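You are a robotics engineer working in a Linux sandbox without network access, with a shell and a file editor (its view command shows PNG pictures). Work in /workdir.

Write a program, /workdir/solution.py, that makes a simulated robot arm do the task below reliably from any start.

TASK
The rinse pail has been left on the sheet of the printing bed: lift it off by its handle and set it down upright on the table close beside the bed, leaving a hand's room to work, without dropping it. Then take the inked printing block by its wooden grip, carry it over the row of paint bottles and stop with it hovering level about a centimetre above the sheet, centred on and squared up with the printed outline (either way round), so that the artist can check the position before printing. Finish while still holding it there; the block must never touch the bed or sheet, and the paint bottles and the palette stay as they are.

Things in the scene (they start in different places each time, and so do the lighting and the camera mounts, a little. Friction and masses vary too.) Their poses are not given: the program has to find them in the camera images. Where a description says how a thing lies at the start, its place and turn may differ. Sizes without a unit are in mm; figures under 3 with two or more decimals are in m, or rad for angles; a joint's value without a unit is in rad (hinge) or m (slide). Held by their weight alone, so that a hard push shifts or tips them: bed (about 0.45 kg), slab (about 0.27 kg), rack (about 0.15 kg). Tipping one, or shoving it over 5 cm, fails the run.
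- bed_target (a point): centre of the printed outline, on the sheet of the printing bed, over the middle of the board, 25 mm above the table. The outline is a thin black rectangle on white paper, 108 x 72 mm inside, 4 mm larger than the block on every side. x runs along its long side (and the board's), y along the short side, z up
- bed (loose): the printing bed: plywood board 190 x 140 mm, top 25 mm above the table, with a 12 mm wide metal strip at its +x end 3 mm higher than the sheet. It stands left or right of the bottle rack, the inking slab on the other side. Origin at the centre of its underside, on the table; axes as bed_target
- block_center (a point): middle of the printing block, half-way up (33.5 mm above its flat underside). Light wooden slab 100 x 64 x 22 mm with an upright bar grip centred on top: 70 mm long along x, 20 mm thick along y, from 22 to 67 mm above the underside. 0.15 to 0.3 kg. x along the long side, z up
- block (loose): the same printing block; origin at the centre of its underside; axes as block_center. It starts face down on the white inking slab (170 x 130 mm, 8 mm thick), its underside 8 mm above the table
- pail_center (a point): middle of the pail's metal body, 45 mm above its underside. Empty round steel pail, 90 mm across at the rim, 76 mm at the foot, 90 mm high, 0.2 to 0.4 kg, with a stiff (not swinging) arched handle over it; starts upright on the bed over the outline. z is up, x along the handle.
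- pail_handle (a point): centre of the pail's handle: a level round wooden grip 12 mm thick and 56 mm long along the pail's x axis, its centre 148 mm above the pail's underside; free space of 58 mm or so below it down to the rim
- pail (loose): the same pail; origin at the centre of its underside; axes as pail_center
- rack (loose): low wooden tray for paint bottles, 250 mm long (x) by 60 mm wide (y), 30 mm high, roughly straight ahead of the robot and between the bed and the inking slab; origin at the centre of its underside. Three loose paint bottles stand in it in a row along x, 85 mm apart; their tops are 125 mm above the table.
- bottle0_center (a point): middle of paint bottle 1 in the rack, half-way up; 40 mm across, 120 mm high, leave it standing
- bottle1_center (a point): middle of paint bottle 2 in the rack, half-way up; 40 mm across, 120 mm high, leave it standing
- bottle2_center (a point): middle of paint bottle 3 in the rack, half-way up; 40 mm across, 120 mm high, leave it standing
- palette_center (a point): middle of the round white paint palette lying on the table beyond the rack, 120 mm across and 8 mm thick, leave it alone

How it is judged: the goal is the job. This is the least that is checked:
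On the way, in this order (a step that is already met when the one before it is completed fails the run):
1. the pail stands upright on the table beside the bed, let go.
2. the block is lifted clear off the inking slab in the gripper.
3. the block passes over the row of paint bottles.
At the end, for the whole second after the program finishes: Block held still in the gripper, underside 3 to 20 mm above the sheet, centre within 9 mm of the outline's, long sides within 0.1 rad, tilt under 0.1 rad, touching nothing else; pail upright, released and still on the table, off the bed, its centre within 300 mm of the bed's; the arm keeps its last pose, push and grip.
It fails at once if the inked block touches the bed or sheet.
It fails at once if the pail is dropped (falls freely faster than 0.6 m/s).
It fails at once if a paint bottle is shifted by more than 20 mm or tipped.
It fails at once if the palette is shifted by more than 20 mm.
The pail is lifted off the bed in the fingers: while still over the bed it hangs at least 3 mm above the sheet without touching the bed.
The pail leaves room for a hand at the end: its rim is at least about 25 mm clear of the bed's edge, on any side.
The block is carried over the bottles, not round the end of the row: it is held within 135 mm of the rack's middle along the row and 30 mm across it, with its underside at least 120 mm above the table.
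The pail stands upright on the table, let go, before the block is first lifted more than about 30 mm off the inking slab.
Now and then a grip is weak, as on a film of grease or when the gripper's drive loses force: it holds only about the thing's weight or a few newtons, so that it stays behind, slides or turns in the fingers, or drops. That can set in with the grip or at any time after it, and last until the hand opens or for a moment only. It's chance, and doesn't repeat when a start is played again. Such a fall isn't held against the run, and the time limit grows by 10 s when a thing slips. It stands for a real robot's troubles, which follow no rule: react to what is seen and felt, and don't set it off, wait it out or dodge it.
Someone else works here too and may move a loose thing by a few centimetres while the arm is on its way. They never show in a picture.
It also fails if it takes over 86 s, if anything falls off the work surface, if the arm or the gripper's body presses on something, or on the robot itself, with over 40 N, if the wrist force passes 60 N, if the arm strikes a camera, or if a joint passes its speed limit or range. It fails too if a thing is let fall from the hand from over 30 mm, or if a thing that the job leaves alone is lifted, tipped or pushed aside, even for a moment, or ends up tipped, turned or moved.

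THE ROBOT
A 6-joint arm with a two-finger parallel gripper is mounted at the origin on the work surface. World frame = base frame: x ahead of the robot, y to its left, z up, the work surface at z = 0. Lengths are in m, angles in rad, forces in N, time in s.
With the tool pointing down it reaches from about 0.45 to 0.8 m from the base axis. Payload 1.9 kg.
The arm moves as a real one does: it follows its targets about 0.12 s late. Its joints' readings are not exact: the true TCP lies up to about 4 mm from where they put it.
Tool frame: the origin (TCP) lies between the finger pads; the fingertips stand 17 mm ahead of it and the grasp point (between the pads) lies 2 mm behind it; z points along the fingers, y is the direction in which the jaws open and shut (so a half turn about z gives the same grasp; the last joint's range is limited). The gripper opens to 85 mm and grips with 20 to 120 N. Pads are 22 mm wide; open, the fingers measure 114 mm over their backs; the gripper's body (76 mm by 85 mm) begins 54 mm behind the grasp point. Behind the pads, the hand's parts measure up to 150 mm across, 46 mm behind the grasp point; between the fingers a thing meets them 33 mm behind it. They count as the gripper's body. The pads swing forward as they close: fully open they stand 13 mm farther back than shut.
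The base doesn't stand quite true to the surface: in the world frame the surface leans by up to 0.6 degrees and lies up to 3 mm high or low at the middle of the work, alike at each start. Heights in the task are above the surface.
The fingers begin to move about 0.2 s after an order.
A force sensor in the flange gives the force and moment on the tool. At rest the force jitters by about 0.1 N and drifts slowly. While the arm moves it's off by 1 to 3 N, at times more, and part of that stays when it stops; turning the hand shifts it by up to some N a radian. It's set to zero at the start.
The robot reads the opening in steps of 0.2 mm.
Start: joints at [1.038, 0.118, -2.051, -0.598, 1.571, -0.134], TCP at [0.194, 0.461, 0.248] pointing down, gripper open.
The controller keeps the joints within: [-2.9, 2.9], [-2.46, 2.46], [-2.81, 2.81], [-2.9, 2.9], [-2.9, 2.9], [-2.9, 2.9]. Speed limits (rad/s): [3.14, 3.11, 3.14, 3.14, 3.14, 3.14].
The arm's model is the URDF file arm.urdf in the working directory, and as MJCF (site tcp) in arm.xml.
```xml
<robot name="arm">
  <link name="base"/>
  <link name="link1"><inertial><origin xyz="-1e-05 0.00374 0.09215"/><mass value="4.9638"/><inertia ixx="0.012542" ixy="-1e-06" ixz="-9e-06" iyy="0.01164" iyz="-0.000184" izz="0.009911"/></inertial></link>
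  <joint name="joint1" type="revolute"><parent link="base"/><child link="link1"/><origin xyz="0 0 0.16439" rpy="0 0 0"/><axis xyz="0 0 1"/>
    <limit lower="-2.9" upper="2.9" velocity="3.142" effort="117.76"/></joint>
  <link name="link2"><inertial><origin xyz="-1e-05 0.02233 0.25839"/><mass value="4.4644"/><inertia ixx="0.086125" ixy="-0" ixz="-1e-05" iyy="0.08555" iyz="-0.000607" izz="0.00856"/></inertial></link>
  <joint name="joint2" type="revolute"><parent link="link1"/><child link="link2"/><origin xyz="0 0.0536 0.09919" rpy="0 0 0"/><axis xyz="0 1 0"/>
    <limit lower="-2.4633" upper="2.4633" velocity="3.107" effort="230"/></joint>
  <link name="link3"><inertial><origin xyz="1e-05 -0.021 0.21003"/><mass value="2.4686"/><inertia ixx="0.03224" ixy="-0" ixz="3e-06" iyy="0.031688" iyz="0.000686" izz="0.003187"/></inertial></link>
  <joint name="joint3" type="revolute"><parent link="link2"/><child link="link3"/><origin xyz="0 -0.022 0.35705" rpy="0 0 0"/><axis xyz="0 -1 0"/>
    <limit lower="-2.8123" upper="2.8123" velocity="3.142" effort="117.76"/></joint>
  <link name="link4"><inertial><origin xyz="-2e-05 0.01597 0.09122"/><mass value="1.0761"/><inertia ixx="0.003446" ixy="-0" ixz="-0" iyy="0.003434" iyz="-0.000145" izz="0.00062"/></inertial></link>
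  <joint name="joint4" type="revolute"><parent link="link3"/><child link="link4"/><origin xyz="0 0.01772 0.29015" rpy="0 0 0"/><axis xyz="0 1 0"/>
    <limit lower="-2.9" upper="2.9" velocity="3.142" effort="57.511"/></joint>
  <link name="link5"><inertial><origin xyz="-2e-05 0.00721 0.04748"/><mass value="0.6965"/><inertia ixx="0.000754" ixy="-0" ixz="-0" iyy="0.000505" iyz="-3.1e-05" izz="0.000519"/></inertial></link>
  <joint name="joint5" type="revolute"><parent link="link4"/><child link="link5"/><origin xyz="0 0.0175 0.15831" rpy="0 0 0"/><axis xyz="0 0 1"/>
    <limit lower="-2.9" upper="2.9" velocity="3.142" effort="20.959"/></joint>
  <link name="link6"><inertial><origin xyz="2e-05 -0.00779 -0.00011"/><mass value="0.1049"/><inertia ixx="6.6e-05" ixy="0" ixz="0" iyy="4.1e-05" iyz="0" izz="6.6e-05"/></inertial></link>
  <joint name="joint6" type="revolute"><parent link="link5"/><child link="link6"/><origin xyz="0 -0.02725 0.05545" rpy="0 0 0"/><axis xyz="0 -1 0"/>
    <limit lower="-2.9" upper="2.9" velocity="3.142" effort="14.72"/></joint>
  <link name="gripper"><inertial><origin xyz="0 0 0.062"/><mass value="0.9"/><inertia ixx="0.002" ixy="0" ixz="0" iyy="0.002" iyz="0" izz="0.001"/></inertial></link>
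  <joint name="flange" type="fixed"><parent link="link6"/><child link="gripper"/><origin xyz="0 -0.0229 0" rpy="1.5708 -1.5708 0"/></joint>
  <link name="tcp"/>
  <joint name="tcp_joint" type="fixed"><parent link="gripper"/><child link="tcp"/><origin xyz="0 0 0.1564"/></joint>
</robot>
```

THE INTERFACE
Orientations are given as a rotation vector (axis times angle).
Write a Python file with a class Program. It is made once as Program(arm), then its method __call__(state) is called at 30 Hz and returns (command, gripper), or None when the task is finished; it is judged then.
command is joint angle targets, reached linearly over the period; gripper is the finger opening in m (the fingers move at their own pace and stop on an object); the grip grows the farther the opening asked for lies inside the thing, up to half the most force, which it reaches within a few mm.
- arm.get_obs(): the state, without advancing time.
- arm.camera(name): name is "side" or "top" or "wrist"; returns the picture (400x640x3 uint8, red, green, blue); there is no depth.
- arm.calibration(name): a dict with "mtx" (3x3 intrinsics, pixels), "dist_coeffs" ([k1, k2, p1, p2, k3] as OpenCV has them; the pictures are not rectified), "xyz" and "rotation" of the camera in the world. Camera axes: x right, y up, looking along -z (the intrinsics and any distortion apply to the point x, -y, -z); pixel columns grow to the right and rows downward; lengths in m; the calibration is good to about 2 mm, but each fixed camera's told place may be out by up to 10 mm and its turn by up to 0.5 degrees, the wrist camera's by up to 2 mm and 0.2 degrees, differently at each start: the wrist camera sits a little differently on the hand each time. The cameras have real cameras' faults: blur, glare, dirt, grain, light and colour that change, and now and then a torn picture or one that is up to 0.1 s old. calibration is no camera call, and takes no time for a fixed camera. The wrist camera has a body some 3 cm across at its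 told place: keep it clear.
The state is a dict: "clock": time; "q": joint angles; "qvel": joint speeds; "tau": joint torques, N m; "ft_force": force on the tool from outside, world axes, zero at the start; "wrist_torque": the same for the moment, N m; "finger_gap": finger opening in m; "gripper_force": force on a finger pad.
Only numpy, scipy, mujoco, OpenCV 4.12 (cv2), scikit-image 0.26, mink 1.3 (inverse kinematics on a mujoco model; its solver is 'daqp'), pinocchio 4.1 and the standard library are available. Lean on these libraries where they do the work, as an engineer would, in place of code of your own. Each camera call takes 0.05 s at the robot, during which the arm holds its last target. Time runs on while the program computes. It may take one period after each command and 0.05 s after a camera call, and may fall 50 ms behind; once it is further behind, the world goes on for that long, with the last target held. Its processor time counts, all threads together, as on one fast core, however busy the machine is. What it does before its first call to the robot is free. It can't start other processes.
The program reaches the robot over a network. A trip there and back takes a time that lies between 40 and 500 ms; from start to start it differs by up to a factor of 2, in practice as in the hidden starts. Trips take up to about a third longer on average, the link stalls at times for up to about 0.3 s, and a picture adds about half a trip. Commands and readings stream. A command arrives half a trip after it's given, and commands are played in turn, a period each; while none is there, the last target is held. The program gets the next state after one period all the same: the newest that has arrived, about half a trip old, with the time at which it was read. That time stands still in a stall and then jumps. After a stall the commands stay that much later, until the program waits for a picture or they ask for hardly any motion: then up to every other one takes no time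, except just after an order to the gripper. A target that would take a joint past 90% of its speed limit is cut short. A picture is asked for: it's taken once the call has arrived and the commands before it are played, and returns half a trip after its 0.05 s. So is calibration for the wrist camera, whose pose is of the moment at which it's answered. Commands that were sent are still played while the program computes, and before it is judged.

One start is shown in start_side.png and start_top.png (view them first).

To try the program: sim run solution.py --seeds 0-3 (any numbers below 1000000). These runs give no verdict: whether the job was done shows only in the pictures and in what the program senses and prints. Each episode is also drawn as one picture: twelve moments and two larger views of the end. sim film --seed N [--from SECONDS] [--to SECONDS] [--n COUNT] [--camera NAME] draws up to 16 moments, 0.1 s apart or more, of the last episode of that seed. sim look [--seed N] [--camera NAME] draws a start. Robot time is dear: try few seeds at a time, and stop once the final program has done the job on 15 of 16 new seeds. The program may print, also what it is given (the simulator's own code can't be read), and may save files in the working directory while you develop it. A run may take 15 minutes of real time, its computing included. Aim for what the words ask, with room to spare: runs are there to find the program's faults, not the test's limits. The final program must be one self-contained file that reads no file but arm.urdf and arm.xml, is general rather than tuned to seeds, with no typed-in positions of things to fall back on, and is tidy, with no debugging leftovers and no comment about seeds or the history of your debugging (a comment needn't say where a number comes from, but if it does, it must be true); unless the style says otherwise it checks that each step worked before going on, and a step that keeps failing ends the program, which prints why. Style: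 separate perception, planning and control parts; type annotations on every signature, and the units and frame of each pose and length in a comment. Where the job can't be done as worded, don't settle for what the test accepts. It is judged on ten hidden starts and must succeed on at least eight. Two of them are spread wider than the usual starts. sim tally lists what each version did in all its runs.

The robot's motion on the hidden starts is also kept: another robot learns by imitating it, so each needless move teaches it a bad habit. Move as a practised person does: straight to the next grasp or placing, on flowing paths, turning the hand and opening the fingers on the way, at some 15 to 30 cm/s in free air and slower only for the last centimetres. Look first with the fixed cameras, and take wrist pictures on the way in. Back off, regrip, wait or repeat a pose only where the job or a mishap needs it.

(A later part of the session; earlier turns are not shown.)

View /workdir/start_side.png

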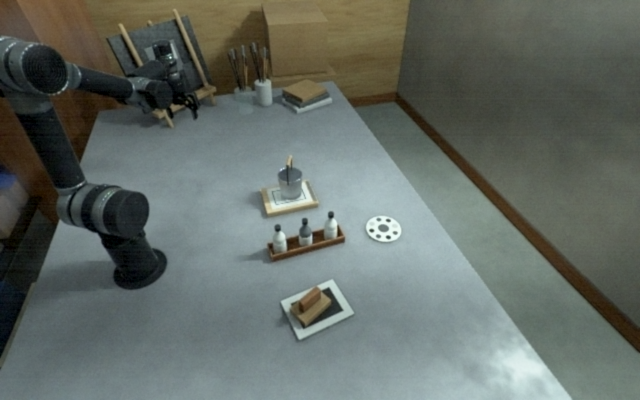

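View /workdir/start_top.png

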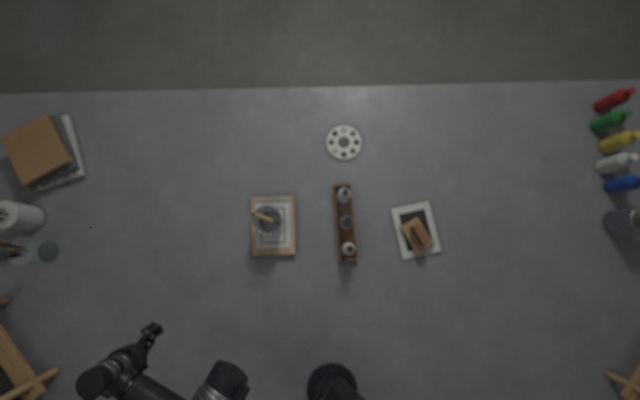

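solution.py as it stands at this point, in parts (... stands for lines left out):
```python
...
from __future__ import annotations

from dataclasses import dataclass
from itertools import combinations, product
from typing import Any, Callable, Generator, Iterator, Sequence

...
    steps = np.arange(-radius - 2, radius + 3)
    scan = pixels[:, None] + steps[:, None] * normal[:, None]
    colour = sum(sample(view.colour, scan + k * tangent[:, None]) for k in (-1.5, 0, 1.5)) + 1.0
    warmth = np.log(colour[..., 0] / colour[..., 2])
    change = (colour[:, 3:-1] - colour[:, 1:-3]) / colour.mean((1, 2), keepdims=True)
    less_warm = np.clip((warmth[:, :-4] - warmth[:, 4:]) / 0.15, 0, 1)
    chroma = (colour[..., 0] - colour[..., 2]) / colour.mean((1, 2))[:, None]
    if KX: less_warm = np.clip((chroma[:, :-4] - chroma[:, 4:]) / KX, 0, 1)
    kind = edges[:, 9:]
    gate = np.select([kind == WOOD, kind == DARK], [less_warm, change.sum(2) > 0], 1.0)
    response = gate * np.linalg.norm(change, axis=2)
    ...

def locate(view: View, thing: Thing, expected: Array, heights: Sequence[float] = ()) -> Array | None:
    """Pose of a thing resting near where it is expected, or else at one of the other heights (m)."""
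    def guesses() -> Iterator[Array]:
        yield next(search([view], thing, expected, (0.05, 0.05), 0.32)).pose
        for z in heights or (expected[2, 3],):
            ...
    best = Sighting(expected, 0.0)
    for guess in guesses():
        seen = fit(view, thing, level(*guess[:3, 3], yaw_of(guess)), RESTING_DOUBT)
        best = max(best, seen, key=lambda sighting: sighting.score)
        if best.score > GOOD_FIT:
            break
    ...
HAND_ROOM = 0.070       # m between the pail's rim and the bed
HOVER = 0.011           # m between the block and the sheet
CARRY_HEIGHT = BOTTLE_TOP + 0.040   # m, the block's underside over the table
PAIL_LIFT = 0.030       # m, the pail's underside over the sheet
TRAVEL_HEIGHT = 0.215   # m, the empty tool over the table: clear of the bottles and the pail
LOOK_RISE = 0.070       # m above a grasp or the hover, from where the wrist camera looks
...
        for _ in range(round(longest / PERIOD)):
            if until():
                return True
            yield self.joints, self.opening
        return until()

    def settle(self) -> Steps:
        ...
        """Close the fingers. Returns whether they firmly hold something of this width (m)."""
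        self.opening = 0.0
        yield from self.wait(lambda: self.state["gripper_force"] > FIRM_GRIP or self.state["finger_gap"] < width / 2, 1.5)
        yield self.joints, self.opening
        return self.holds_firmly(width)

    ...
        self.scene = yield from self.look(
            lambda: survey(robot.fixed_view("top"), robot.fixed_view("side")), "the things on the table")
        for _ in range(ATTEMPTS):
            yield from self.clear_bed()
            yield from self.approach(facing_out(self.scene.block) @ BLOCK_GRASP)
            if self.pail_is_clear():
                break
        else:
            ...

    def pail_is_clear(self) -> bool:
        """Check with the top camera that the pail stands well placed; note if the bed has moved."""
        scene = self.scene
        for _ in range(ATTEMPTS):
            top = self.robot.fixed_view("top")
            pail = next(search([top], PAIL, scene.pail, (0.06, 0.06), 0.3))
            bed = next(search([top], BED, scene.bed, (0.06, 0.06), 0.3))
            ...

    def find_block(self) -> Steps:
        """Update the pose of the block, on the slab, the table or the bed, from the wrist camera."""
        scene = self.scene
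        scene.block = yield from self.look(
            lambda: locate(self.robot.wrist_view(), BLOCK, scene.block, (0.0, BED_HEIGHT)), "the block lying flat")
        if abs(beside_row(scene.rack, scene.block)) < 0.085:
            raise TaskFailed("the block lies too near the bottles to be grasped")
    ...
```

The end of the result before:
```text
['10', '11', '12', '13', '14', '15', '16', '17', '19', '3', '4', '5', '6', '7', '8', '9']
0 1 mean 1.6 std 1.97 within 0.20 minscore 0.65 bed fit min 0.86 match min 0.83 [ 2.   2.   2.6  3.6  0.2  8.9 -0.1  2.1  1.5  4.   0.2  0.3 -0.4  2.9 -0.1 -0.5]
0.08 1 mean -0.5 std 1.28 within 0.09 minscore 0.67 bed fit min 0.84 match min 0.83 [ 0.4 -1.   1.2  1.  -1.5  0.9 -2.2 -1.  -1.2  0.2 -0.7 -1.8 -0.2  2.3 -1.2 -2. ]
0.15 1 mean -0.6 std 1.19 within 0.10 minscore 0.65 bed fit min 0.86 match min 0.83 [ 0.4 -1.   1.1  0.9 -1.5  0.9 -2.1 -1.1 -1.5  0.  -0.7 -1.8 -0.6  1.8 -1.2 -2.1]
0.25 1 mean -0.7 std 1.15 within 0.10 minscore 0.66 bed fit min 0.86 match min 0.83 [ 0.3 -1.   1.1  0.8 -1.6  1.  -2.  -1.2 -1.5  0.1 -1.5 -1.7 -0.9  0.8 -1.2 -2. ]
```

```bash
cd /workdir; python - <<'E'
exec(open('dev/ed.py').read())
rep("\nKX=0","")
between("    warmth = np.log(colour[..., 0] / colour[..., 2])\n    change","    kind = edges",'''    colour /= colour.mean((1, 2), keepdims=True)
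    change = colour[:, 3:-1] - colour[:, 1:-3]
    warmth = colour[..., 0] - colour[..., 2]
    less_warm = np.clip((warmth[:, :-4] - warmth[:, 4:]) / 0.15, 0, 1)
''')
between("    def guesses() -> Iterator[Array]:","        best = max(best, seen",'''    def matches() -> Iterator[Sighting]:
        yield next(search([view], thing, expected, (0.05, 0.05), 0.32))
        for z in heights or (expected[2, 3],):
            around = level(*expected[:2, 3], z, yaw_of(expected))
            yield from islice(search([view], thing, around, (0.12, 0.12), np.pi / 2), 3)

    best = Sighting(expected, 0.0)
    for match in matches():
        if match.score < FAIR_MATCH:
            continue
        seen = fit(view, thing, level(*match.pose[:3, 3], yaw_of(match.pose)), RESTING_DOUBT)
''')
rep("combinations, product","combinations, islice, product")
rep('''            yield from self.clear_bed()
''','''            yield from self.clear_bed()
            self.scene.block[2, 3] = self.scene.bed[2, 3] + SLAB_HEIGHT  # the table's height is now known
''')
rep('''        yield self.joints, self.opening
        return self.holds_firmly(width)''','''        yield from self.wait(never, 2 * PERIOD)
        return self.holds_firmly(width)''')
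rep("PAIL_LIFT = 0.030 ","PAIL_LIFT = 0.025 ")
rep("locate(self.robot.wrist_view(), BLOCK, scene.block, (0.0, BED_HEIGHT)), \"the block lying flat\")","locate(self.robot.wrist_view(), BLOCK, scene.block, heights), \"the block lying flat\")")
rep('''        scene = self.scene
        scene.block = yield''','''        scene = self.scene
        heights = [scene.bed[2, 3] + rise for rise in (SLAB_HEIGHT, BED_HEIGHT)]
        scene.block = yield''')
save()
E
awk 'length>120{print FILENAME": "FNR}' solution.py; sed -n '100,$p' solution.py | head -330
```

```bash
cd /workdir; sed -n '430,$p' solution.py
```

```text
solution.py: 779


def wrap(angle: float, period: float = 2 * np.pi) -> float:
    """The angle (rad) brought within half a period of zero."""
    return (angle + period / 2) % period - period / 2


def unit(vectors: Array) -> Array:
    return vectors / (np.linalg.norm(vectors, axis=-1, keepdims=True) + 1e-12)


def box(size: Sequence[float], bottom: float, top: float, y: float = 0.0) -> Array:
    """The 8 corners (m) of a box, size[0] long in x and size[1] in y, centred on (0, y)."""
    return np.array(list(product((-size[0] / 2, size[0] / 2),
                                 (y - size[1] / 2, y + size[1] / 2), (bottom, top))))


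def circle(radius: float, z: float, count: int) -> Array:
    """Points (m) on a level circle about the z axis."""
    angles = np.linspace(0, 2 * np.pi, count, endpoint=False)
    return np.c_[radius * np.cos(angles), radius * np.sin(angles), np.full(count, z)]


# ---------------------------------------------------------------------------- perception
# Everything that matters is partly wood, which is warmer in colour than the table. A thing is
# first found by correlating its plan with the picture's warmth; in wrist pictures its pose is
# then fitted to its edges.

class View:
    """A picture with its camera's pose (z along the line of sight, y down the picture)."""

    def __init__(self, image: Array, calibration: dict[str, Array], pose: Array) -> None:
        self.pose = pose
        self.world_to_camera = np.linalg.inv(pose)
        self.focal = np.diag(calibration["mtx"])[:2]    # px
        self.centre = calibration["mtx"][:2, 2]         # px
        self.radial = calibration["dist_coeffs"][[0, 1, 4]]
        colour = cv2.GaussianBlur(image.astype(np.float32), (0, 0), 0.8) + 10.0
        table_cast = np.median(colour[::8, ::8, 0] / colour[::8, ::8, 2])
        colour[..., 2] *= table_cast
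        self.colour = colour
        self.warmth = cv2.log(colour[..., 0] / colour[..., 2])
        self.clear = np.ones(image.shape[:2], np.float32)  # 0 where something is in the way

    def project(self, points: Array) -> Array:
        """Pixels (..., 2) of world points (..., 3), m."""
        local = apply(self.world_to_camera, points)
        flat = local[..., :2] / np.maximum(local[..., 2:], 1e-3)
        r2 = np.minimum((flat ** 2).sum(-1, keepdims=True), 1.5)
        k1, k2, k3 = self.radial
        return flat * (1 + r2 * (k1 + r2 * (k2 + r2 * k3))) * self.focal + self.centre

    def hide(self, pose: Array, hulls: Sequence[Array]) -> None:
        """Ignore what lies behind convex bodies (corner points in the pose's frame, m)."""
        for hull in hulls:
            outline = cv2.convexHull(np.round(self.project(apply(pose, hull))).astype(np.int32))
            cv2.fillConvexPoly(self.clear, outline, 0.0)
            cv2.polylines(self.clear, [outline], True, 0.0, 7)


def sample(image: Array, pixels: Array) -> Array:
    """The image's values at pixels (rows, columns, 2); zero outside it."""
    return cv2.remap(image, pixels.astype(np.float32), None, cv2.INTER_LINEAR)


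def camera_pose(calibration: dict[str, Array]) -> Array:
    """A calibration's camera pose, with the axes that View uses."""
    return rigid(calibration["rotation"], calibration["xyz"]) @ FLIP


def hand_hulls(gap: float) -> list[Array]:
    """Pads, links and body of the hand at a finger gap (m), as boxes in the tool frame."""
    back = 0.013 * (gap / 0.085) ** 2
    hulls = [box((0.028, 0.085), -0.070, -0.066)]
    for side in (-1, 1):
        hulls.append(box((0.022, 0.008), -0.022, 0.017 - back, side * (gap / 2 + 0.004)))
        hulls.append(box((0.026, 0.016), -0.030, -0.008 - back, side * (gap / 2 + 0.008)))
        hulls.append(box((0.026, 0.060), -0.070, -0.034, side * (gap / 2 + 0.022)))
    return hulls


BLOCK_HULLS = [box(BLOCK_SIZE, 0.0, BLOCK_HEIGHT), box(GRIP_SIZE, BLOCK_HEIGHT, GRIP_TOP)]
PAIL_HULLS = [np.r_[circle(FOOT_RADIUS, 0.0, 16), circle(RIM_RADIUS, RIM_HEIGHT, 16)],
              box(HANDLE_SIZE, HANDLE_HEIGHT - 0.006, HANDLE_HEIGHT + 0.006)]


def within(x: Array, y: Array, size: Sequence[float], margin: float = 0.0) -> Array:
    """Whether x, y (m) lie in a centred rectangle grown by margin (m)."""
    return (abs(x) < size[0] / 2 + margin) & (abs(y) < size[1] / 2 + margin)


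def rack_wood(x: Array, y: Array) -> Array:
    to_bottle = np.hypot(np.minimum(abs(x), abs(abs(x) - BOTTLE_PITCH)), y)
    return within(x, y, RACK_SIZE) & (to_bottle > BOTTLE_RADIUS)


def bed_wood(x: Array, y: Array) -> Array:
    return within(x, y, BED_SIZE) & ~within(x, y, SHEET_SIZE) & ~within(x - STRIP_X, y, STRIP_SIZE)


def block_wood(x: Array, y: Array) -> Array:
    return within(x, y, BLOCK_SIZE)


def handle_wood(x: Array, y: Array) -> Array:
    return within(x, y, HANDLE_SIZE)


# Kinds of edge, by what is expected on their inner side.
WOOD, DARK, ANY = range(3)


def line_edges(start: Array, end: Array, outward: Array, kind: int) -> Array:
    """Edge samples along a line. A row is: point (m), tangent, outward direction, kind."""
    count = max(int(np.linalg.norm(end - start) / 0.004), 2)
    points = np.linspace(start, end, count + 2)[1:-1]
    return np.c_[points, np.tile([*unit(end - start), *unit(outward), kind], (count, 1))]


def rectangle_edges(size: Sequence[float], centre: Sequence[float], facing: int, kind: int) -> Array:
    """Edge samples round a level rectangle; facing is -1 if their inner side is its outside."""
    corners = np.array([[1, 1, 0], [-1, 1, 0], [-1, -1, 0], [1, -1, 0]]) * [*size, 0] / 2
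    return np.vstack([line_edges(a + centre, b + centre, facing * (a + b), kind)
                      for a, b in zip(corners, np.roll(corners, -1, axis=0))])


def silhouette_edges(corners: Array, rounding: float, eye: Array, kind: int) -> Array:
    """Edge samples on the silhouette of a box with rounded edges (m) as seen from eye (m, its frame)."""
    centre, rows = corners.mean(0), []
    for a, b in combinations(corners - rounding * np.sign(corners - centre), 2):
        across = np.flatnonzero(a == b)
        if len(across) == 2:
            diagonal = np.where(a == b, np.sign(a - centre), 0.0)
            faces_seen = (diagonal * (eye - a))[across] > 0
            if faces_seen.sum() == 1:
                outward = unit(np.cross(b - a, eye - a))
                outward *= np.sign(outward @ diagonal)
                rows.append(line_edges(a + rounding * outward, b + rounding * outward, outward, kind))
    return np.vstack(rows)


def bed_edges(eye: Array) -> Array:
    top = (0.0, 0.0, BED_HEIGHT)
    return np.vstack([
        silhouette_edges(box(BED_SIZE, 0.0, BED_HEIGHT), BEVEL, eye, WOOD),
        rectangle_edges(SHEET_SIZE, top, -1, WOOD),
        rectangle_edges(STRIP_SIZE, (STRIP_X, 0.0, BED_HEIGHT + STRIP_RISE), -1, WOOD),
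        rectangle_edges(OUTLINE_SIZE, top, -1, DARK),
        rectangle_edges(np.add(OUTLINE_SIZE, 2 * OUTLINE_WIDTH), top, 1, DARK)])


def block_edges(eye: Array) -> Array:
    top = rectangle_edges(np.subtract(BLOCK_SIZE, BEVEL), (0, 0, BLOCK_HEIGHT), -1, DARK)
    creases = top[((top[:, :3] - eye) * top[:, 6:9]).sum(1) > 0.01]  # where a side face shows
    return np.vstack([silhouette_edges(BLOCK_HULLS[0], BEVEL, eye, WOOD), creases,
                      silhouette_edges(BLOCK_HULLS[1], GRIP_ROUNDING, eye, ANY)])


def pail_edges(eye: Array) -> Array:
    centre = np.array([0.0, 0.0, HANDLE_HEIGHT])
    along = np.array([HANDLE_SIZE[0] / 2, 0.0, 0.0])
    across = unit(np.cross(along, eye - centre)) * HANDLE_SIZE[1] / 2
    rim, outward = circle(RIM_RADIUS - RIM_WALL, RIM_HEIGHT, 40), circle(1.0, 0.0, 40)
    rows = [np.c_[rim, np.cross([0, 0, 1], outward), outward, np.full(len(rim), ANY)]]
    for side in (-1, 1):
        flank, end = centre + side * across, centre + side * along
        end[2] -= 0.4 * HANDLE_SIZE[1] * np.sign(side * (eye[0] - end[0]))  # the cap's outermost part
        rows.append(line_edges(flank - along, flank + along, side * across, WOOD))
        rows.append(line_edges(end - across, end + across, side * along, WOOD))
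    return np.vstack(rows)


@dataclass(frozen=True)
class Thing:
    """How a thing looks. Lengths are in m, in its own frame."""
    name: str
    size: tuple[float, float]               # extent of its plan
    height: float                           # height of its plan
    wood: Callable[[Array, Array], Array]   # where its plan shows wood
    cell: float                             # grid pitch at which the plan is searched for
    edges: Callable[[Array], Array] | None  # its edge samples as seen from a point


RACK = Thing("rack", RACK_SIZE, RACK_HEIGHT, rack_wood, 0.005, None)
BED = Thing("bed", BED_SIZE, BED_HEIGHT, bed_wood, 0.004, bed_edges)
BLOCK = Thing("block", BLOCK_SIZE, BLOCK_HEIGHT, block_wood, 0.003, block_edges)
PAIL = Thing("pail", HANDLE_SIZE, HANDLE_HEIGHT, handle_wood, 0.002, pail_edges)


@dataclass(frozen=True)
class Sighting:
    pose: Array     # world frame
    score: float    # 0 to 1: correlation of a search, or share of the edges that a fit found


def correlate(warmth: Array, clear: Array, wood: Array, window: Array) -> Array:
    """Normalised correlation of a plan with a plan view, over the cells that are not hidden."""
    def summed(image: Array, kernel: Array) -> Array:
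        return cv2.matchTemplate(image, kernel, cv2.TM_CCORR)

    wood, warmth = wood * window, warmth * clear
    cells = np.maximum(summed(clear, window), 1.0)
    sum_wood, sum_warmth = summed(clear, wood), summed(warmth, window)
    spread_wood = summed(clear, wood * wood) - sum_wood ** 2 / cells
    spread_warmth = summed(warmth * warmth, window) - sum_warmth ** 2 / cells
    common = summed(warmth, wood) - sum_wood * sum_warmth / cells
    score = common / np.sqrt(np.maximum(spread_wood, 1.0) * np.maximum(spread_warmth, 1e-3 * cells))
    return score * np.minimum(sum_wood / wood.sum() / 0.25, 1.0)


def roundness(view: View, grid: Array, cell: float, half: int) -> Array:
    """How well the picture's edges follow a pail's rim centred on each point of a level grid (m).

    cell is the grid's pitch (m); the outer half cells on every side are left out.
    """
    pixels = view.project(grid)
    shade = np.log(sample(view.colour, pixels).mean(2) + 1.0)
    slope = cv2.Sobel(shade, cv2.CV_32F, 0, 1) + 1j * cv2.Sobel(shade, cv2.CV_32F, 1, 0)
    direction = slope ** 2 / (abs(slope) ** 2 + 0.1 ** 2) * sample(view.clear, pixels)
    u, v = np.mgrid[-half:half + 1, -half:half + 1] * cell
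    ring = np.exp(-0.5 * ((np.hypot(u, v) - RIM_RADIUS) / cell) ** 2)
    radial = np.exp(2j * np.arctan2(v, u)) * ring / ring.sum()
    return sum(cv2.matchTemplate(part(direction).astype(np.float32), part(radial).astype(np.float32), cv2.TM_CCORR)
               for part in (np.real, np.imag))


def search(views: Sequence[View], thing: Thing, around: Array, reach: Sequence[float],
           turn: float) -> Iterator[Sighting]:
    """Level poses of a thing, best first, within reach (m, along its x and y) and turn (rad) of a level pose.

    The first view sets the place; further views only vote, as their calibrations disagree a little.
    """
    cell, margin, slack = thing.cell, 0.014, 0.014
    half = int((max(np.hypot(*thing.size) / 2, RIM_RADIUS - 0.008) + margin) / cell)
    u, v = np.mgrid[-half:half + 1, -half:half + 1] * cell
    nx, ny = (int(r / cell) + half for r in reach)
    x, y = np.mgrid[-nx:nx + 1, -ny:ny + 1] * cell
    grid = apply(around, np.dstack([x, y, np.full_like(x, thing.height)]))
    plans = []
    for view in views:
        pixels = view.project(grid)
        plans.append((sample(view.warmth, pixels), np.floor(sample(view.clear, pixels) + 0.01)))
    yaws = 0.08 * np.arange(-round(turn / 0.08), round(turn / 0.08) + 1)
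    spread = np.ones((2 * int(slack / cell) + 1,) * 2, np.uint8)
    scores = []
    for yaw in yaws:
        along, across = np.cos(yaw) * u + np.sin(yaw) * v, np.cos(yaw) * v - np.sin(yaw) * u
        wood = cv2.GaussianBlur(thing.wood(along, across).astype(np.float32), (0, 0), 0.7)
        window = within(along, across, thing.size, margin).astype(np.float32)
        first, *others = (correlate(*plan, wood, window) for plan in plans)
        scores.append(np.mean([first, *(cv2.dilate(other, spread) for other in others)], axis=0))
    scores = np.array(scores)
    if thing is PAIL:  # the handle alone can be mistaken for the bed's wooden border
        scores = (scores + roundness(views[0], grid + [0, 0, RIM_HEIGHT - thing.height], cell, half)) / 2
    while True:
        k, i, j = np.unravel_index(scores.argmax(), scores.shape)
        pose = around @ level(x[i + half, j + half], y[i + half, j + half], 0.0, yaws[k])
        yield Sighting(pose, float(scores[k, i, j]))
        scores[:, max(i - 5, 0):i + 6, max(j - 5, 0):j + 6] = -1.0


def measure_edges(view: View, edges: Array, pose: Array, radius: int) -> tuple[Array, ...]:
    """Look for each visible edge sample within radius (px) of where the pose puts it.

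    Returns the samples' points (m, own frame), normals in the picture, offsets along them (px),
    and whether an edge was there.
    """
    points = edges[:, :3]
    pixels = view.project(apply(pose, points))
    tangent, outward = (view.project(apply(pose, points + 0.001 * edges[:, k:k + 3])) - pixels
                        for k in (3, 6))
    length = np.linalg.norm(tangent, axis=1)
    tangent = unit(tangent)
    normal = tangent[:, ::-1] * [1, -1]
    normal *= np.sign((normal * outward).sum(1, keepdims=True))
    steps = np.arange(-radius - 2, radius + 3)
    scan = pixels[:, None] + steps[:, None] * normal[:, None]
    colour = sum(sample(view.colour, scan + k * tangent[:, None]) for k in (-1.5, 0, 1.5)) + 1.0
    colour /= colour.mean((1, 2), keepdims=True)
    change = colour[:, 3:-1] - colour[:, 1:-3]
    warmth = colour[..., 0] - colour[..., 2]
    less_warm = np.clip((warmth[:, :-4] - warmth[:, 4:]) / 0.15, 0, 1)
    kind = edges[:, 9:]
    gate = np.select([kind == WOOD, kind == DARK], [less_warm, change.sum(2) > 0], 1.0)
    response = gate * np.linalg.norm(change, axis=2)
    nearness = np.exp(-0.5 * (steps[2:-2] / radius) ** 2)
    best = (response * nearness)[:, 1:-1].argmax(1) + 1
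    before, peak, after = (response[np.arange(len(best)), best + k] for k in (-1, 0, 1))
    fraction = np.clip((after - before) / (2 * np.maximum(2 * peak - before - after, 1e-6)), -1, 1)
    found = (peak > 0.045) & (peak > 0.9 * np.maximum(before, after))
    visible = (sample(view.clear, pixels[:, None])[:, 0] > 0.99) & (length > 0.25 * length.max())
    return tuple(a[visible] for a in (points, normal, best - radius + fraction, found))


def fit(view: View, thing: Thing, guess: Array, doubt: Sequence[float]) -> Sighting:
    """Fit a thing's edges to the picture.

    doubt: how far the guess may be out, in its own frame: three turns (rad), three shifts (m).
    """
    def pose_at(change: Array) -> Array:
        return guess @ rigid(change[:3] * doubt[:3], change[3:] * doubt[3:])

    edges = thing.edges(apply(np.linalg.inv(guess), view.pose[:3, 3]))
    change = np.zeros(6)  # in units of doubt
    for radius in (9, 6, 4, 3):
        points, normal, offset, found = measure_edges(view, edges, pose_at(change), radius)
        if found.sum() < 20:
            return Sighting(guess, 0.0)
        pixels = view.project(apply(pose_at(change), points))
        jacobian = np.column_stack([
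            ((view.project(apply(pose_at(change + nudge), points)) - pixels) * normal).sum(1) / 0.01
            for nudge in 0.01 * np.eye(6)])
        step = np.zeros(6)
        for _ in range(5):
            weight = 0.3 * found / (1 + ((offset - jacobian @ step) / (radius / 3)) ** 2)
            weighted = jacobian.T * weight
            step = np.linalg.solve(weighted @ jacobian + np.eye(6), weighted @ offset - change)
        change += step
    return Sighting(pose_at(change), float(np.mean(found & (abs(offset - jacobian @ step) < 1.5))))


GOOD_FIT, FAIR_FIT = 0.65, 0.55 # shares of the visible edge samples
FAIR_MATCH = 0.4                # correlation
RESTING_DOUBT = np.array([0.006, 0.006, 0.1, 0.01, 0.01, 0.008])
HELD_DOUBT = np.array([0.005, 0.006, 0.01, 0.005, 0.002, 0.005])


def locate(view: View, thing: Thing, expected: Array, heights: Sequence[float] = ()) -> Array | None:
    """Pose of a thing resting near where it is expected, or else at one of the other heights (m)."""
    def matches() -> Iterator[Sighting]:
```

```text
        yield next(search([view], thing, expected, (0.05, 0.05), 0.32))
        for z in heights or (expected[2, 3],):
            around = level(*expected[:2, 3], z, yaw_of(expected))
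            yield from islice(search([view], thing, around, (0.12, 0.12), np.pi / 2), 3)

    best = Sighting(expected, 0.0)
    for match in matches():
        if match.score < FAIR_MATCH:
            continue
        seen = fit(view, thing, level(*match.pose[:3, 3], yaw_of(match.pose)), RESTING_DOUBT)
        best = max(best, seen, key=lambda sighting: sighting.score)
        if best.score > GOOD_FIT:
            break
    return best.pose if best.score > FAIR_FIT else None


def locate_pail_and_bed(view: View, pail: Array, bed: Array) -> tuple[Array, Array] | None:
    """Poses of the upright pail and of the bed, near the expected ones."""
    seen = locate(view, PAIL, pail, (bed[2, 3], bed[2, 3] + BED_HEIGHT))
    if seen is None:
        return None
    view.hide(seen, PAIL_HULLS)
    seen_bed = locate(view, BED, bed)
    bed = bed if seen_bed is None else seen_bed
    # What the pail stands on gives its height better than its apparent size does.
    on_bed = within(*apply(np.linalg.inv(bed), seen[:3, 3])[:2], BED_SIZE)
    z = bed[2, 3] + BED_HEIGHT * on_bed
    sight = seen[:3, 3] + [0, 0, HANDLE_HEIGHT] - view.pose[:3, 3]
    return level(*(seen[:3, 3] + sight * (z - seen[2, 3]) / sight[2]), yaw_of(seen)), bed


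def locate_grasped_block(view: View, expected: Array) -> Array | None:
    """Pose of the block just taken in the fingers, or None if it is not where the grasp should put it."""
    seen = fit(view, BLOCK, expected, HELD_DOUBT)
    rise = seen.pose[2, 3] - expected[2, 3]
    if seen.score < FAIR_FIT or max(apart(seen.pose, expected), abs(rise)) > 0.010:
        return None
    return raised(seen.pose, -rise / 2)  # this picture and the one before the grasp tell height equally well


class GripWatch:
    """Remembers the grain of the block as grasped, to measure how it later slips in the fingers."""

    def __init__(self, view: View, block: Array) -> None:
        def patch(x: Array | float, y: Array, z: Array | float) -> Array:
            return np.stack(np.meshgrid(x, y, z), -1).reshape(-1, 3)

        end, half = GRIP_SIZE[0] / 2, BLOCK_SIZE[1] / 2 - 0.002
        across = np.linspace(-0.008, 0.008, 10)
        self.points = np.vstack([  # m, block frame: the faces that the wrist camera sees
            patch(np.linspace(end + 0.002, BLOCK_SIZE[0] / 2, 12), np.linspace(-half, half, 45), BLOCK_HEIGHT),
            patch(end, across, np.linspace(BLOCK_HEIGHT - 0.004, GRIP_TOP - GRIP_ROUNDING, 30)),
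            patch(np.linspace(end - 0.014, end, 24), across, GRIP_TOP)])
        self.in_camera = view.world_to_camera @ block  # the block as grasped, camera frame
        self.grain = self.read(view, self.detail(view), np.zeros((1, 3)))[0]

    @staticmethod
    def detail(view: View) -> Array:
        shade = cv2.log(view.colour[..., 1].copy())
        return np.tanh((shade - cv2.GaussianBlur(shade, (0, 0), 3.0)) / 0.05)

    @staticmethod
    def displacement(slip: Array) -> Array:
        """Pose in the grasped block's frame after a slip: along x (m), down (m), about the pads (rad)."""
        pads = (BLOCK_HEIGHT + GRIP_TOP) / 2
        return rigid((0, slip[2], 0), (slip[0], 0, pads - slip[1])) @ level(z=-pads)

    def read(self, view: View, detail: Array, slips: Array) -> Array:
        """The normalised grain that the picture shows, one row for each supposed slip."""
        points = np.array([apply(view.pose @ self.in_camera @ self.displacement(slip), self.points)
                           for slip in slips])
        grain = sample(detail, view.project(points))
        return unit(grain - grain.mean(1, keepdims=True))

    def slip(self, view: View) -> Array | None:
        """The block's displacement since the grasp, or None if no small slip explains the picture."""
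        detail = self.detail(view)
        slips = np.array(list(product([0.0], np.arange(0, 0.016, 0.001), np.linspace(-0.15, 0.15, 11))))
        nudges = np.array(list(product((0, -1, 1), repeat=3))) * [0.0004, 0.0005, 0.008]
        for _ in range(4):
            scores = self.read(view, detail, slips) @ self.grain
            best = slips[scores.argmax()]
            slips = best + nudges
        if scores.max() < FAIR_MATCH:
            return None
        unmoved = self.read(view, detail, np.zeros((1, 3)))[0] @ self.grain
        return self.displacement(best) if scores.max() > unmoved + 0.1 else np.eye(4)


@dataclass
class Scene:
    """World poses of the things, as last seen."""
    rack: Array
    bed: Array
    pail: Array
    block: Array


def survey(top: View, side: View) -> Scene | None:
    """Find everything in the fixed cameras' pictures, to a centimetre or two."""
    ahead = level(x=0.6)  # middle of the arm's working range
    rack = next(search([top], RACK, ahead, (0.25, 0.25), np.pi / 2))
    top.hide(rack.pose, [box(RACK_SIZE, 0.0, RACK_HEIGHT)])
    bed = next(search([top], BED, rack.pose, (0.2, 0.4), np.pi))
    bed_side = np.sign(beside_row(rack.pose, bed.pose))
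    across_the_rack = rack.pose @ level(y=-0.25 * bed_side, z=SLAB_HEIGHT)
    block = next(search([top], BLOCK, across_the_rack, (0.2, 0.15), np.pi / 2))
    pail = next(search([top, side], PAIL, raised(bed.pose, BED_HEIGHT), (0.06, 0.045), np.pi / 2))
    if min(rack.score, bed.score, block.score, pail.score) < FAIR_MATCH:
        return None
    return Scene(rack.pose, bed.pose, pail.pose, block.pose)


# ---------------------------------------------------------------------------- planning

PERIOD = 1 / 30         # s
CRUISE = 0.28           # m/s
ACCELERATION = 0.8      # m/s^2
TURN_RATE = 1.5         # rad/s
REACH = (0.46, 0.76)    # m from the base axis
HAND_ROOM = 0.070       # m between the pail's rim and the bed
HOVER = 0.011           # m between the block and the sheet
CARRY_HEIGHT = BOTTLE_TOP + 0.040   # m, the block's underside over the table
PAIL_LIFT = 0.025       # m, the pail's underside over the sheet
TRAVEL_HEIGHT = 0.215   # m, the empty tool over the table: clear of the bottles and the pail
LOOK_RISE = 0.070       # m above a grasp or the hover, from where the wrist camera looks

# Tool poses in the frames of the things that they hold.
PAIL_GRASP = level(z=HANDLE_HEIGHT - 0.006) @ FLIP
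BLOCK_GRASP = level(z=0.047) @ FLIP


def facing(pose: Array, heading: float) -> Array:
    """The pose made level and, if need be, given a half turn to point nearer to heading (rad)."""
    return level(*pose[:3, 3], heading + wrap(yaw_of(pose) - heading, np.pi))


def facing_out(pose: Array) -> Array:
    """As facing, pointing away from the base; that keeps the last joint near mid-range."""
    return facing(pose, azimuth_of(pose))


def room_beside(bed: Array, position: Array) -> float:
    """Distance (m) from the bed's edge to the rim of a pail at a world position (m)."""
    local = apply(np.linalg.inv(bed), position)[:2]
    return float(np.linalg.norm(np.maximum(abs(local) - np.divide(BED_SIZE, 2), 0))) - RIM_RADIUS


def well_placed(bed: Array, pail: Array) -> bool:
    """Whether the pail is close beside the bed with room for a hand."""
    return room_beside(bed, pail[:3, 3]) > 0.04 and apart(pail, bed) < 0.27


def pail_spot(scene: Scene) -> Array:
    """World position (m) for the pail: the nearest within reach on the bed's side away from the rack."""
    rim = rectangle_edges(BED_SIZE, (0, 0, 0), 1, ANY)
    outward = circle(1.0, 0.0, 72)
    corners = np.sign(outward) * [*BED_SIZE, 0] / 2
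    distance = RIM_RADIUS + HAND_ROOM
    spots = apply(scene.bed, np.r_[rim[:, :3] + distance * rim[:, 6:9], corners + distance * outward])
    away = scene.rack[:3, 1] * np.sign(scene.rack[:3, 1] @ (scene.bed - scene.rack)[:3, 3])
    spots = spots[(spots - scene.bed[:3, 3]) @ away > 0.1]
    radius = np.linalg.norm(spots[:, :2], axis=1)
    strain = abs(radius - np.clip(radius, *REACH))
    return spots[np.argmin(np.linalg.norm(spots - scene.pail[:3, 3], axis=1) + 5 * strain)]


def way_across(start: Array, goal: Array) -> list[Array]:
    """Via points (m) between two poses of the empty tool: over the things and round the base."""
    a, b = start[:3, 3], goal[:3, 3]
    height = max(TRAVEL_HEIGHT if apart(start, goal) > 0.05 else 0.0, b[2])
    vias = []
    if a[2] < height - 0.01:
        vias.append(np.r_[a[:2], height])
    middle = (a + b)[:2] / 2
    if apart(start, goal) > 0.3 and np.linalg.norm(middle) < REACH[0] - 0.03:
        vias.append(np.r_[unit(middle) * REACH[0], height])
    if b[2] < height - 0.01:
        vias.append(np.r_[b[:2], height])
    return vias


def over_the_rack(start: Array, goal: Array, rack: Array) -> list[Array]:
    """Via points (m) between two tool poses with the block: an arch over the row, if that lies between."""
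    a, b = apply(np.linalg.inv(rack), np.array([start[:3, 3], goal[:3, 3]]))
    if apart(start, goal) < 0.06:
        return [np.r_[goal[:2, 3], start[2, 3]]]
    places = [start[:2, 3], goal[:2, 3]]
    if a[1] * b[1] < 0:
        along = np.clip(a[0] + (b[0] - a[0]) * a[1] / (a[1] - b[1]), -0.07, 0.07)
        places.insert(1, (rack @ level(x=along))[:2, 3])
    return [np.r_[place, CARRY_HEIGHT + BLOCK_GRASP[2, 3]] for place in places]


def rounded_path(corners: Sequence[Array], count: int) -> tuple[Array, float]:
    """Evenly spaced points (m) along a polyline with its corners rounded, and their spacing (m)."""
    t = np.linspace(0, 1, 80)[:, None]
    points = [corners[0]]
    for i in range(1, len(corners) - 1):
        corner = corners[i]
        enter = corner + (corners[i - 1] - corner) * (0.7 if i == 1 else 0.5)
        leave = corner + (corners[i + 1] - corner) * (0.7 if i == len(corners) - 2 else 0.5)
        points.extend((1 - t) ** 2 * enter + 2 * t * (1 - t) * corner + t ** 2 * leave)
    points = np.array([*points, corners[-1]])
    arc = np.r_[0, np.cumsum(np.linalg.norm(np.diff(points, axis=0), axis=1) + 1e-9)]
    even = np.linspace(0, arc[-1], count)
    return np.column_stack([np.interp(even, arc, axis) for axis in points.T]), even[1]


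def attitude(tool: Array) -> Array:
    """A tool pose's lean (world rotation vector) and yaw, rad; the yaw is unwrapped as joint 6 is."""
    yaw = azimuth_of(tool) + wrap(yaw_of(tool) - azimuth_of(tool))
    lean = (tool @ FLIP @ level(yaw=-yaw))[:3, :3]
    return np.r_[Rotation.from_matrix(lean).as_rotvec(), yaw]


def trajectory(start: Array, vias: Sequence[Array], goal: Array, turning: tuple[float, float],
               landing: float) -> Iterator[Array]:
    """Tool poses, one per period, from rest to rest past the via points (m).

    The hand turns between the two shares of the way in turning; the last centimetre is covered
    at the landing speed (m/s).
    """
    count = 160
    points, spacing = rounded_path([start[:3, 3], *vias, goal[:3, 3]], count)
    share = np.clip((np.linspace(0, 1, count) - turning[0]) / (turning[1] - turning[0]), 0, 1)
    first, last = attitude(start), attitude(goal)
    attitudes = first + (share ** 2 * (3 - 2 * share))[:, None] * (last - first)

    def rate(values: Array) -> Array:
        return np.gradient(values, spacing, axis=0)

    to_go = spacing * np.arange(count)[::-1]
    speed = np.minimum.reduce([
        np.minimum(CRUISE, landing + 4.0 * np.maximum(to_go - 0.01, 0)),
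        TURN_RATE / (np.linalg.norm(rate(attitudes), axis=1) + 1e-9),
        np.sqrt(1.5 * ACCELERATION / (np.linalg.norm(rate(rate(points)), axis=1) + 1e-9))])
    speed[[0, -1]] = 0.0
    for order in (speed, speed[::-1]):
        for i in range(1, count):
            order[i] = min(order[i], np.sqrt(order[i - 1] ** 2 + 2 * ACCELERATION * spacing))
    times = np.r_[0, np.cumsum(2 * spacing / (speed[1:] + speed[:-1]))]
    ticks = np.arange(-PERIOD, times[-1] + 3 * PERIOD, PERIOD)
    states = np.column_stack([np.interp(ticks, times, axis) for axis in np.c_[points, attitudes].T])
    for state in gaussian_filter1d(states, 1.2, axis=0, mode="nearest", radius=2):
        yield rigid(state[3:6], state[:3]) @ level(yaw=state[6]) @ FLIP


# ---------------------------------------------------------------------------- control

OPEN = 0.085        # m
FIRM_GRIP = 25.0    # N on a pad


def never() -> bool:
    return False


class Robot:
    """Moves the arm and fingers, and takes pictures."""

    def __init__(self, arm: Any) -> None:
        model = mujoco.MjModel.from_xml_path("arm.xml")
        self.kinematics = mink.Configuration(model)
        self.ik_task = mink.FrameTask("tcp", "site", 1.0, 0.5, lm_damping=1e-3)
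        self.ik_limits = [mink.ConfigurationLimit(model)]
        self.arm = arm
        self.calibrations = {name: arm.calibration(name) for name in ("top", "side", "wrist")}
        self.state = arm.get_obs()
        self.joints = self.state["q"]   # joint targets, rad
        self.target = self.tool()       # commanded tool pose
        self.advance = np.zeros(3)      # the target's last step, m per period
        self.opening = OPEN             # commanded finger opening, m
        self.mount = np.linalg.inv(self.target) @ camera_pose(self.calibrations["wrist"])  # tool frame

    def tool(self) -> Array:
        """The measured tool pose."""
        self.kinematics.update(self.state["q"])
        return self.kinematics.get_transform_frame_to_world("tcp", "site").as_matrix()

    def holds(self, width: float) -> bool:
        """Whether the fingers rest on something of about this width (m)."""
        return abs(self.state["finger_gap"] - width) < 0.005

    def holds_firmly(self, width: float) -> bool:
        return self.holds(width) and self.state["gripper_force"] > FIRM_GRIP

    def fixed_view(self, name: str) -> View:
        return View(self.arm.camera(name), self.calibrations[name], camera_pose(self.calibrations[name]))

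    def wrist_view(self) -> View:
        """A wrist picture with the hand masked out; the arm must be at rest."""
        image = self.arm.camera("wrist")
        self.state = self.arm.get_obs()
        view = View(image, self.calibrations["wrist"], self.tool() @ self.mount)
        view.hide(self.tool(), hand_hulls(self.state["finger_gap"]))
        return view

    def aim(self, pose: Array) -> Command:
        """The command that takes the tool to a nearby pose."""
        self.kinematics.update(self.joints)
        self.ik_task.set_target(mink.SE3.from_matrix(pose))
        for _ in range(2):
            step = mink.solve_ik(self.kinematics, [self.ik_task], 1.0, "daqp", 1e-6, limits=self.ik_limits)
            self.kinematics.integrate_inplace(step, 1.0)
        self.advance = pose[:3, 3] - self.target[:3, 3]
        self.joints, self.target = self.kinematics.q.copy(), pose
        return self.joints, self.opening

    def move(self, goal: Array, vias: Sequence[Array] = (), turning: tuple[float, float] = (0.0, 1.0),
             landing: float = CRUISE, stop: Callable[[], bool] = never) -> Steps:
        """Follow a trajectory to a tool pose. Returns False if stop() ended it early."""
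        for pose in trajectory(self.target, vias, goal, turning, landing):
            if stop():
                return False
            yield self.aim(pose)
        return True

    def brake(self) -> Steps:
        """Come smoothly to rest after a move that was ended early."""
        advance = self.advance
        for share in (0.8, 0.6, 0.4, 0.2):
            yield self.aim(level(*(share * advance)) @ self.target)

    def wait(self, until: Callable[[], bool], longest: float) -> Steps:
        """Hold the pose until a condition is met or longest (s) has passed. Returns which."""
        for _ in range(round(longest / PERIOD)):
            if until():
                return True
            yield self.joints, self.opening
        return until()

    def settle(self) -> Steps:
        """Let the arm catch up with its target."""
        def arrived() -> bool:
            return (np.linalg.norm((self.tool() - self.target)[:3, 3]) < 0.003
                    and abs(self.state["qvel"]).max() < 0.05)

        yield from self.wait(arrived, 1.5)

    def ease_off(self) -> Steps:
        """Take back the push of a move that ended on a contact."""
        start, rise = self.target, self.tool()[2, 3] - self.target[2, 3]
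        for share in np.linspace(0, 1, 2 + int(abs(rise) / 0.006))[1:]:
            yield self.aim(raised(start, share * rise))

    def close(self, width: float) -> Steps:
        """Close the fingers. Returns whether they firmly hold something of this width (m)."""
        self.opening = 0.0
        yield from self.wait(lambda: self.state["gripper_force"] > FIRM_GRIP or self.state["finger_gap"] < width / 2, 1.5)
        yield from self.wait(never, 2 * PERIOD)
        return self.holds_firmly(width)

    def release(self, width: float) -> Steps:
        """Open the fingers until they are clear of something of this width (m)."""
        self.opening = OPEN
        if not (yield from self.wait(lambda: self.state["finger_gap"] > width + 0.008, 3.0)):
            raise TaskFailed("the fingers do not open")


class Touch:
    """Tells when the tool is pushed upward, compared with the force felt since it was made."""

    def __init__(self, robot: Robot, force: float, below: float = np.inf) -> None:
        self.robot = robot
        self.force = force  # N
        self.below = below  # m: the commanded tool height under which a contact counts
        self.history: list[float] = []

    def __call__(self) -> bool:
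        self.history.append(self.robot.state["ft_force"][2])
        pushed = min(self.history[-2:]) - np.median(self.history) > self.force
        return bool(pushed and self.robot.target[2, 3] < self.below)


# ---------------------------------------------------------------------------- the task

ATTEMPTS = 4


class Program:
    """Runs the job, one command per call."""

    def __init__(self, arm: Any) -> None:
        self.robot = Robot(arm)
        self.routine = self.run()
        self.scene: Scene

    def __call__(self, state: dict[str, Any]) -> Command | None:
        self.robot.state = state
        try:
            return next(self.routine, None)
        except TaskFailed as failure:
            self.report(f"giving up: {failure}")
            return None

    def report(self, message: str) -> None:
        print(f"{self.robot.state['clock']:5.1f} s  {message}")

    def run(self) -> Steps:
        robot = self.robot
        self.scene = yield from self.look(
            lambda: survey(robot.fixed_view("top"), robot.fixed_view("side")), "the things on the table")
        for _ in range(ATTEMPTS):
            yield from self.clear_bed()
            self.scene.block[2, 3] = self.scene.bed[2, 3] + SLAB_HEIGHT  # the table's height is now known
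            yield from self.approach(facing_out(self.scene.block) @ BLOCK_GRASP)
            if self.pail_is_clear():
                break
        else:
            raise TaskFailed("the pail does not end up standing beside the bed")
        yield from self.present_block()

    # -- steps shared by the pail and the block

    def look(self, find: Callable[[], Any], what: str) -> Steps:
        """Return the result of find() with the arm at rest, trying fresh pictures if it is None."""
        yield from self.robot.settle()
        for _ in range(ATTEMPTS):
            result = find()
            if result is not None:
                return result
        raise TaskFailed(f"cannot find {what}")

    def approach(self, grasp: Array) -> Steps:
        """Bring the open hand to the viewpoint above a grasp (a tool pose)."""
        goal = raised(grasp, LOOK_RISE)
        yield from self.robot.move(goal, way_across(self.robot.target, goal), turning=(0.08, 0.95))

    def grasp(self, grasp: Array, width: float) -> Steps:
        """From the viewpoint, go down to a grasp (a tool pose) on something of a width (m) and close.

        Returns whether it is held; if not, the hand is open again.
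        """
        robot = self.robot
        robot.opening = width + 0.040
        above = raised(grasp, 0.045 if apart(robot.target, grasp) < 0.025 else LOOK_RISE)
        if (yield from robot.move(grasp, [above[:3, 3]], (0.0, 0.6), 0.05, Touch(robot, 8.0))):
            if (yield from robot.close(width)):
                return True
        else:
            yield from robot.ease_off()
        yield from robot.release(width)
        return False

    def set_down(self, goal: Array, vias: Sequence[Array], width: float,
                 turn_back: Callable[[], bool] = never) -> Steps:
        """Carry what is held (width, m) to the tool pose at which it should stand, and let go on contact.

        If turn_back() says so on the way, it is put back where it was. Returns the tool pose at which
        it left the fingers, and whether it got to the goal.
        """
        robot, origin = self.robot, self.robot.target
        touch = Touch(robot, 4.5, below=goal[2, 3] + 0.025)
        yield from robot.move(raised(goal, -0.007), vias, (0.15, 0.7), 0.015,
                              stop=lambda: touch() or turn_back() or not robot.holds(width))
        where, held = robot.tool(), robot.holds(width)
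        if held and turn_back():
            yield from robot.brake()
            where, _ = yield from self.set_down(origin, [np.r_[origin[:2, 3], robot.target[2, 3]]], width)
            return where, False
        yield from robot.ease_off() if held else robot.brake()
        yield from robot.release(width)
        return where, held

    # -- the pail

    def clear_bed(self) -> Steps:
        """Move the pail from wherever it stands to the table beside the bed."""
        robot, scene = self.robot, self.scene
        for _ in range(ATTEMPTS):
            yield from self.approach(facing_out(scene.pail) @ PAIL_GRASP)
            scene.pail, scene.bed = yield from self.look(
                lambda: locate_pail_and_bed(robot.wrist_view(), scene.pail, scene.bed), "the pail standing upright")
            if well_placed(scene.bed, scene.pail):
                return
            if not (yield from self.grasp(facing(scene.pail, yaw_of(robot.target)) @ PAIL_GRASP, HANDLE_SIZE[1])):
                self.report("no firm hold on the pail's handle")
            elif (yield from self.carry_pail()):
                return
            else:
                self.report("the pail slipped in the fingers")
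        raise TaskFailed("cannot get the pail off the bed")

    def carry_pail(self) -> Steps:
        """Lift the pail and set it down beside the bed. Returns whether it got there in the fingers."""
        robot, scene, width = self.robot, self.scene, HANDLE_SIZE[1]
        start, table = robot.target, scene.bed[2, 3]
        goal = level(*pail_spot(scene)[:2], table, yaw_of(start)) @ PAIL_GRASP
        vias = [np.r_[end[:2, 3], goal[2, 3] + BED_HEIGHT + PAIL_LIFT] for end in (start, goal)]
        where, placed = yield from self.set_down(
            goal, vias, width, lambda: not robot.holds_firmly(width) and apart(robot.target, start) < 0.05)
        scene.pail = level(*where[:2, 3], table if placed else scene.pail[2, 3], yaw_of(where))
        return placed

    def pail_is_clear(self) -> bool:
        """Check with the top camera that the pail stands well placed; note if the bed has moved."""
        scene = self.scene
        for _ in range(ATTEMPTS):
            top = self.robot.fixed_view("top")
            pail = next(search([top], PAIL, scene.pail, (0.06, 0.06), 0.3))
            bed = next(search([top], BED, scene.bed, (0.06, 0.06), 0.3))
            if min(pail.score, bed.score) > FAIR_MATCH and well_placed(bed.pose, pail.pose):
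                if apart(bed.pose, scene.bed) > 0.025:
                    scene.bed = bed.pose
                self.report(f"the pail stands {1e3 * room_beside(bed.pose, pail.pose[:3, 3]):.0f} mm from the bed")
                return True
        self.report("the pail is not seen standing beside the bed")
        return False

    # -- the block

    def present_block(self) -> Steps:
        """From the viewpoint above the block: take it, carry it over the bottles and hover."""
        robot, scene, width = self.robot, self.scene, GRIP_SIZE[1]
        yield from self.find_block()
        on_slab = facing_out(scene.block) @ BLOCK_GRASP
        for _ in range(ATTEMPTS):
            if (yield from self.grasp(facing(scene.block, yaw_of(robot.target)) @ BLOCK_GRASP, width)):
                if (yield from self.deliver_block()):
                    return
                yield from self.recover_block(on_slab)
            else:
                self.report("no firm hold on the block's grip")
            yield from self.approach(facing_out(scene.block) @ BLOCK_GRASP)
            yield from self.find_block()
        raise TaskFailed("cannot keep hold of the block")

    def find_block(self) -> Steps:
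        """Update the pose of the block, on the slab, the table or the bed, from the wrist camera."""
        scene = self.scene
        heights = [scene.bed[2, 3] + rise for rise in (SLAB_HEIGHT, BED_HEIGHT)]
        scene.block = yield from self.look(
            lambda: locate(self.robot.wrist_view(), BLOCK, scene.block, heights), "the block lying flat")
        if abs(beside_row(scene.rack, scene.block)) < 0.085:
            raise TaskFailed("the block lies too near the bottles to be grasped")

    def deliver_block(self) -> Steps:
        """Carry the grasped block over the bottles and hover. Returns False if the hold is not good."""
        robot, scene = self.robot, self.scene
        view = robot.wrist_view()
        block = locate_grasped_block(view, robot.tool() @ np.linalg.inv(BLOCK_GRASP))
        if block is None:
            return False
        grip, watch = np.linalg.inv(robot.tool()) @ block, GripWatch(view, block)
        goal = raised(facing_out(scene.bed), BED_HEIGHT + HOVER + LOOK_RISE) @ BLOCK_GRASP
        vias = over_the_rack(robot.target, goal, scene.rack)
        if not (yield from robot.move(goal, vias, (0.15, 0.85), stop=self.block_is_loose)):
            return False
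        return (yield from self.hover(grip, watch))

    def block_is_loose(self) -> bool:
        return not self.robot.holds_firmly(GRIP_SIZE[1])

    def hover(self, grip: Array, watch: GripWatch) -> Steps:
        """Lower the block (at grip in the tool frame) to its place over the outline, and confirm it there.

        A small slip that has stopped is made up for. Returns False if it slips far or goes on slipping.
        """
        robot, scene = self.robot, self.scene
        slip, slips_seen = np.eye(4), 0
        for _ in range(2 * ATTEMPTS):
            yield from robot.settle()
            view = robot.wrist_view()
            before, slip = slip, watch.slip(view)
            if slip is None:  # rule out a spoilt picture
                view = robot.wrist_view()
                slip = watch.slip(view)
            if slip is None or self.block_is_loose():
                return False
            moved = np.linalg.norm((slip - before)[:3, 3]) > 0.002
            if moved:
                self.report(f"the block has slid {-1e3 * slip[2, 3]:.0f} mm in the fingers")
                slips_seen += 1
                if slips_seen > 2:
                    return False
            block = robot.tool() @ grip @ slip
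            view.hide(block, BLOCK_HULLS)
            bed = locate(view, BED, scene.bed)
            if bed is None:
                continue
            scene.bed = bed
            wanted = raised(facing(bed, yaw_of(block)), BED_HEIGHT + HOVER)
            error = np.linalg.inv(wanted) @ block
            if moved and error[2, 3] > -0.003:  # see whether it has stopped before going nearer the sheet
                yield from robot.wait(self.block_is_loose, 0.2)
            elif abs(error[:3, 3]).max() > 0.003 or max(abs(yaw_of(error)), tilt_of(error)) > 0.035:
                goal = wanted @ np.linalg.inv(grip @ slip)
                vias = [raised(goal, 0.035)[:3, 3]] if error[2, 3] > 0.045 else []
                if not (yield from robot.move(goal, vias, (0.0, 0.7), 0.04, self.block_is_loose)):
                    return False
            else:
                self.report(f"the block hovers {1e3 * (HOVER + error[2, 3]):.1f} mm above the sheet, "
                            f"{1e3 * np.linalg.norm(error[:2, 3]):.1f} mm and {abs(yaw_of(error)):.3f} rad "
                            f"off the outline")
                return True
        raise TaskFailed("cannot confirm the block's place over the outline")

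    def recover_block(self, on_slab: Array) -> Steps:
        """Put a badly held block back (on_slab is the tool pose for that), or find one that fell."""
        robot, scene, width = self.robot, self.scene, GRIP_SIZE[1]
        where = robot.tool()
        yield from robot.brake()
        if robot.holds(width):
            self.report("the block is badly held: putting it back for a new grip")
            vias = over_the_rack(robot.target, on_slab, scene.rack)
            where, placed = yield from self.set_down(on_slab, vias, width)
            if placed:
                scene.block = on_slab @ np.linalg.inv(BLOCK_GRASP)
                return
        self.report("the block slipped from the fingers")
        yield from robot.release(width)
        scene.block = level(*where[:2, 3], SLAB_HEIGHT, yaw_of(where))
        if apart(where, on_slab) > 0.03:
            overview = level(*where[:2, 3], TRAVEL_HEIGHT, yaw_of(where)) @ FLIP
            yield from robot.move(overview, way_across(robot.target, overview))
            yield from self.find_block()
```

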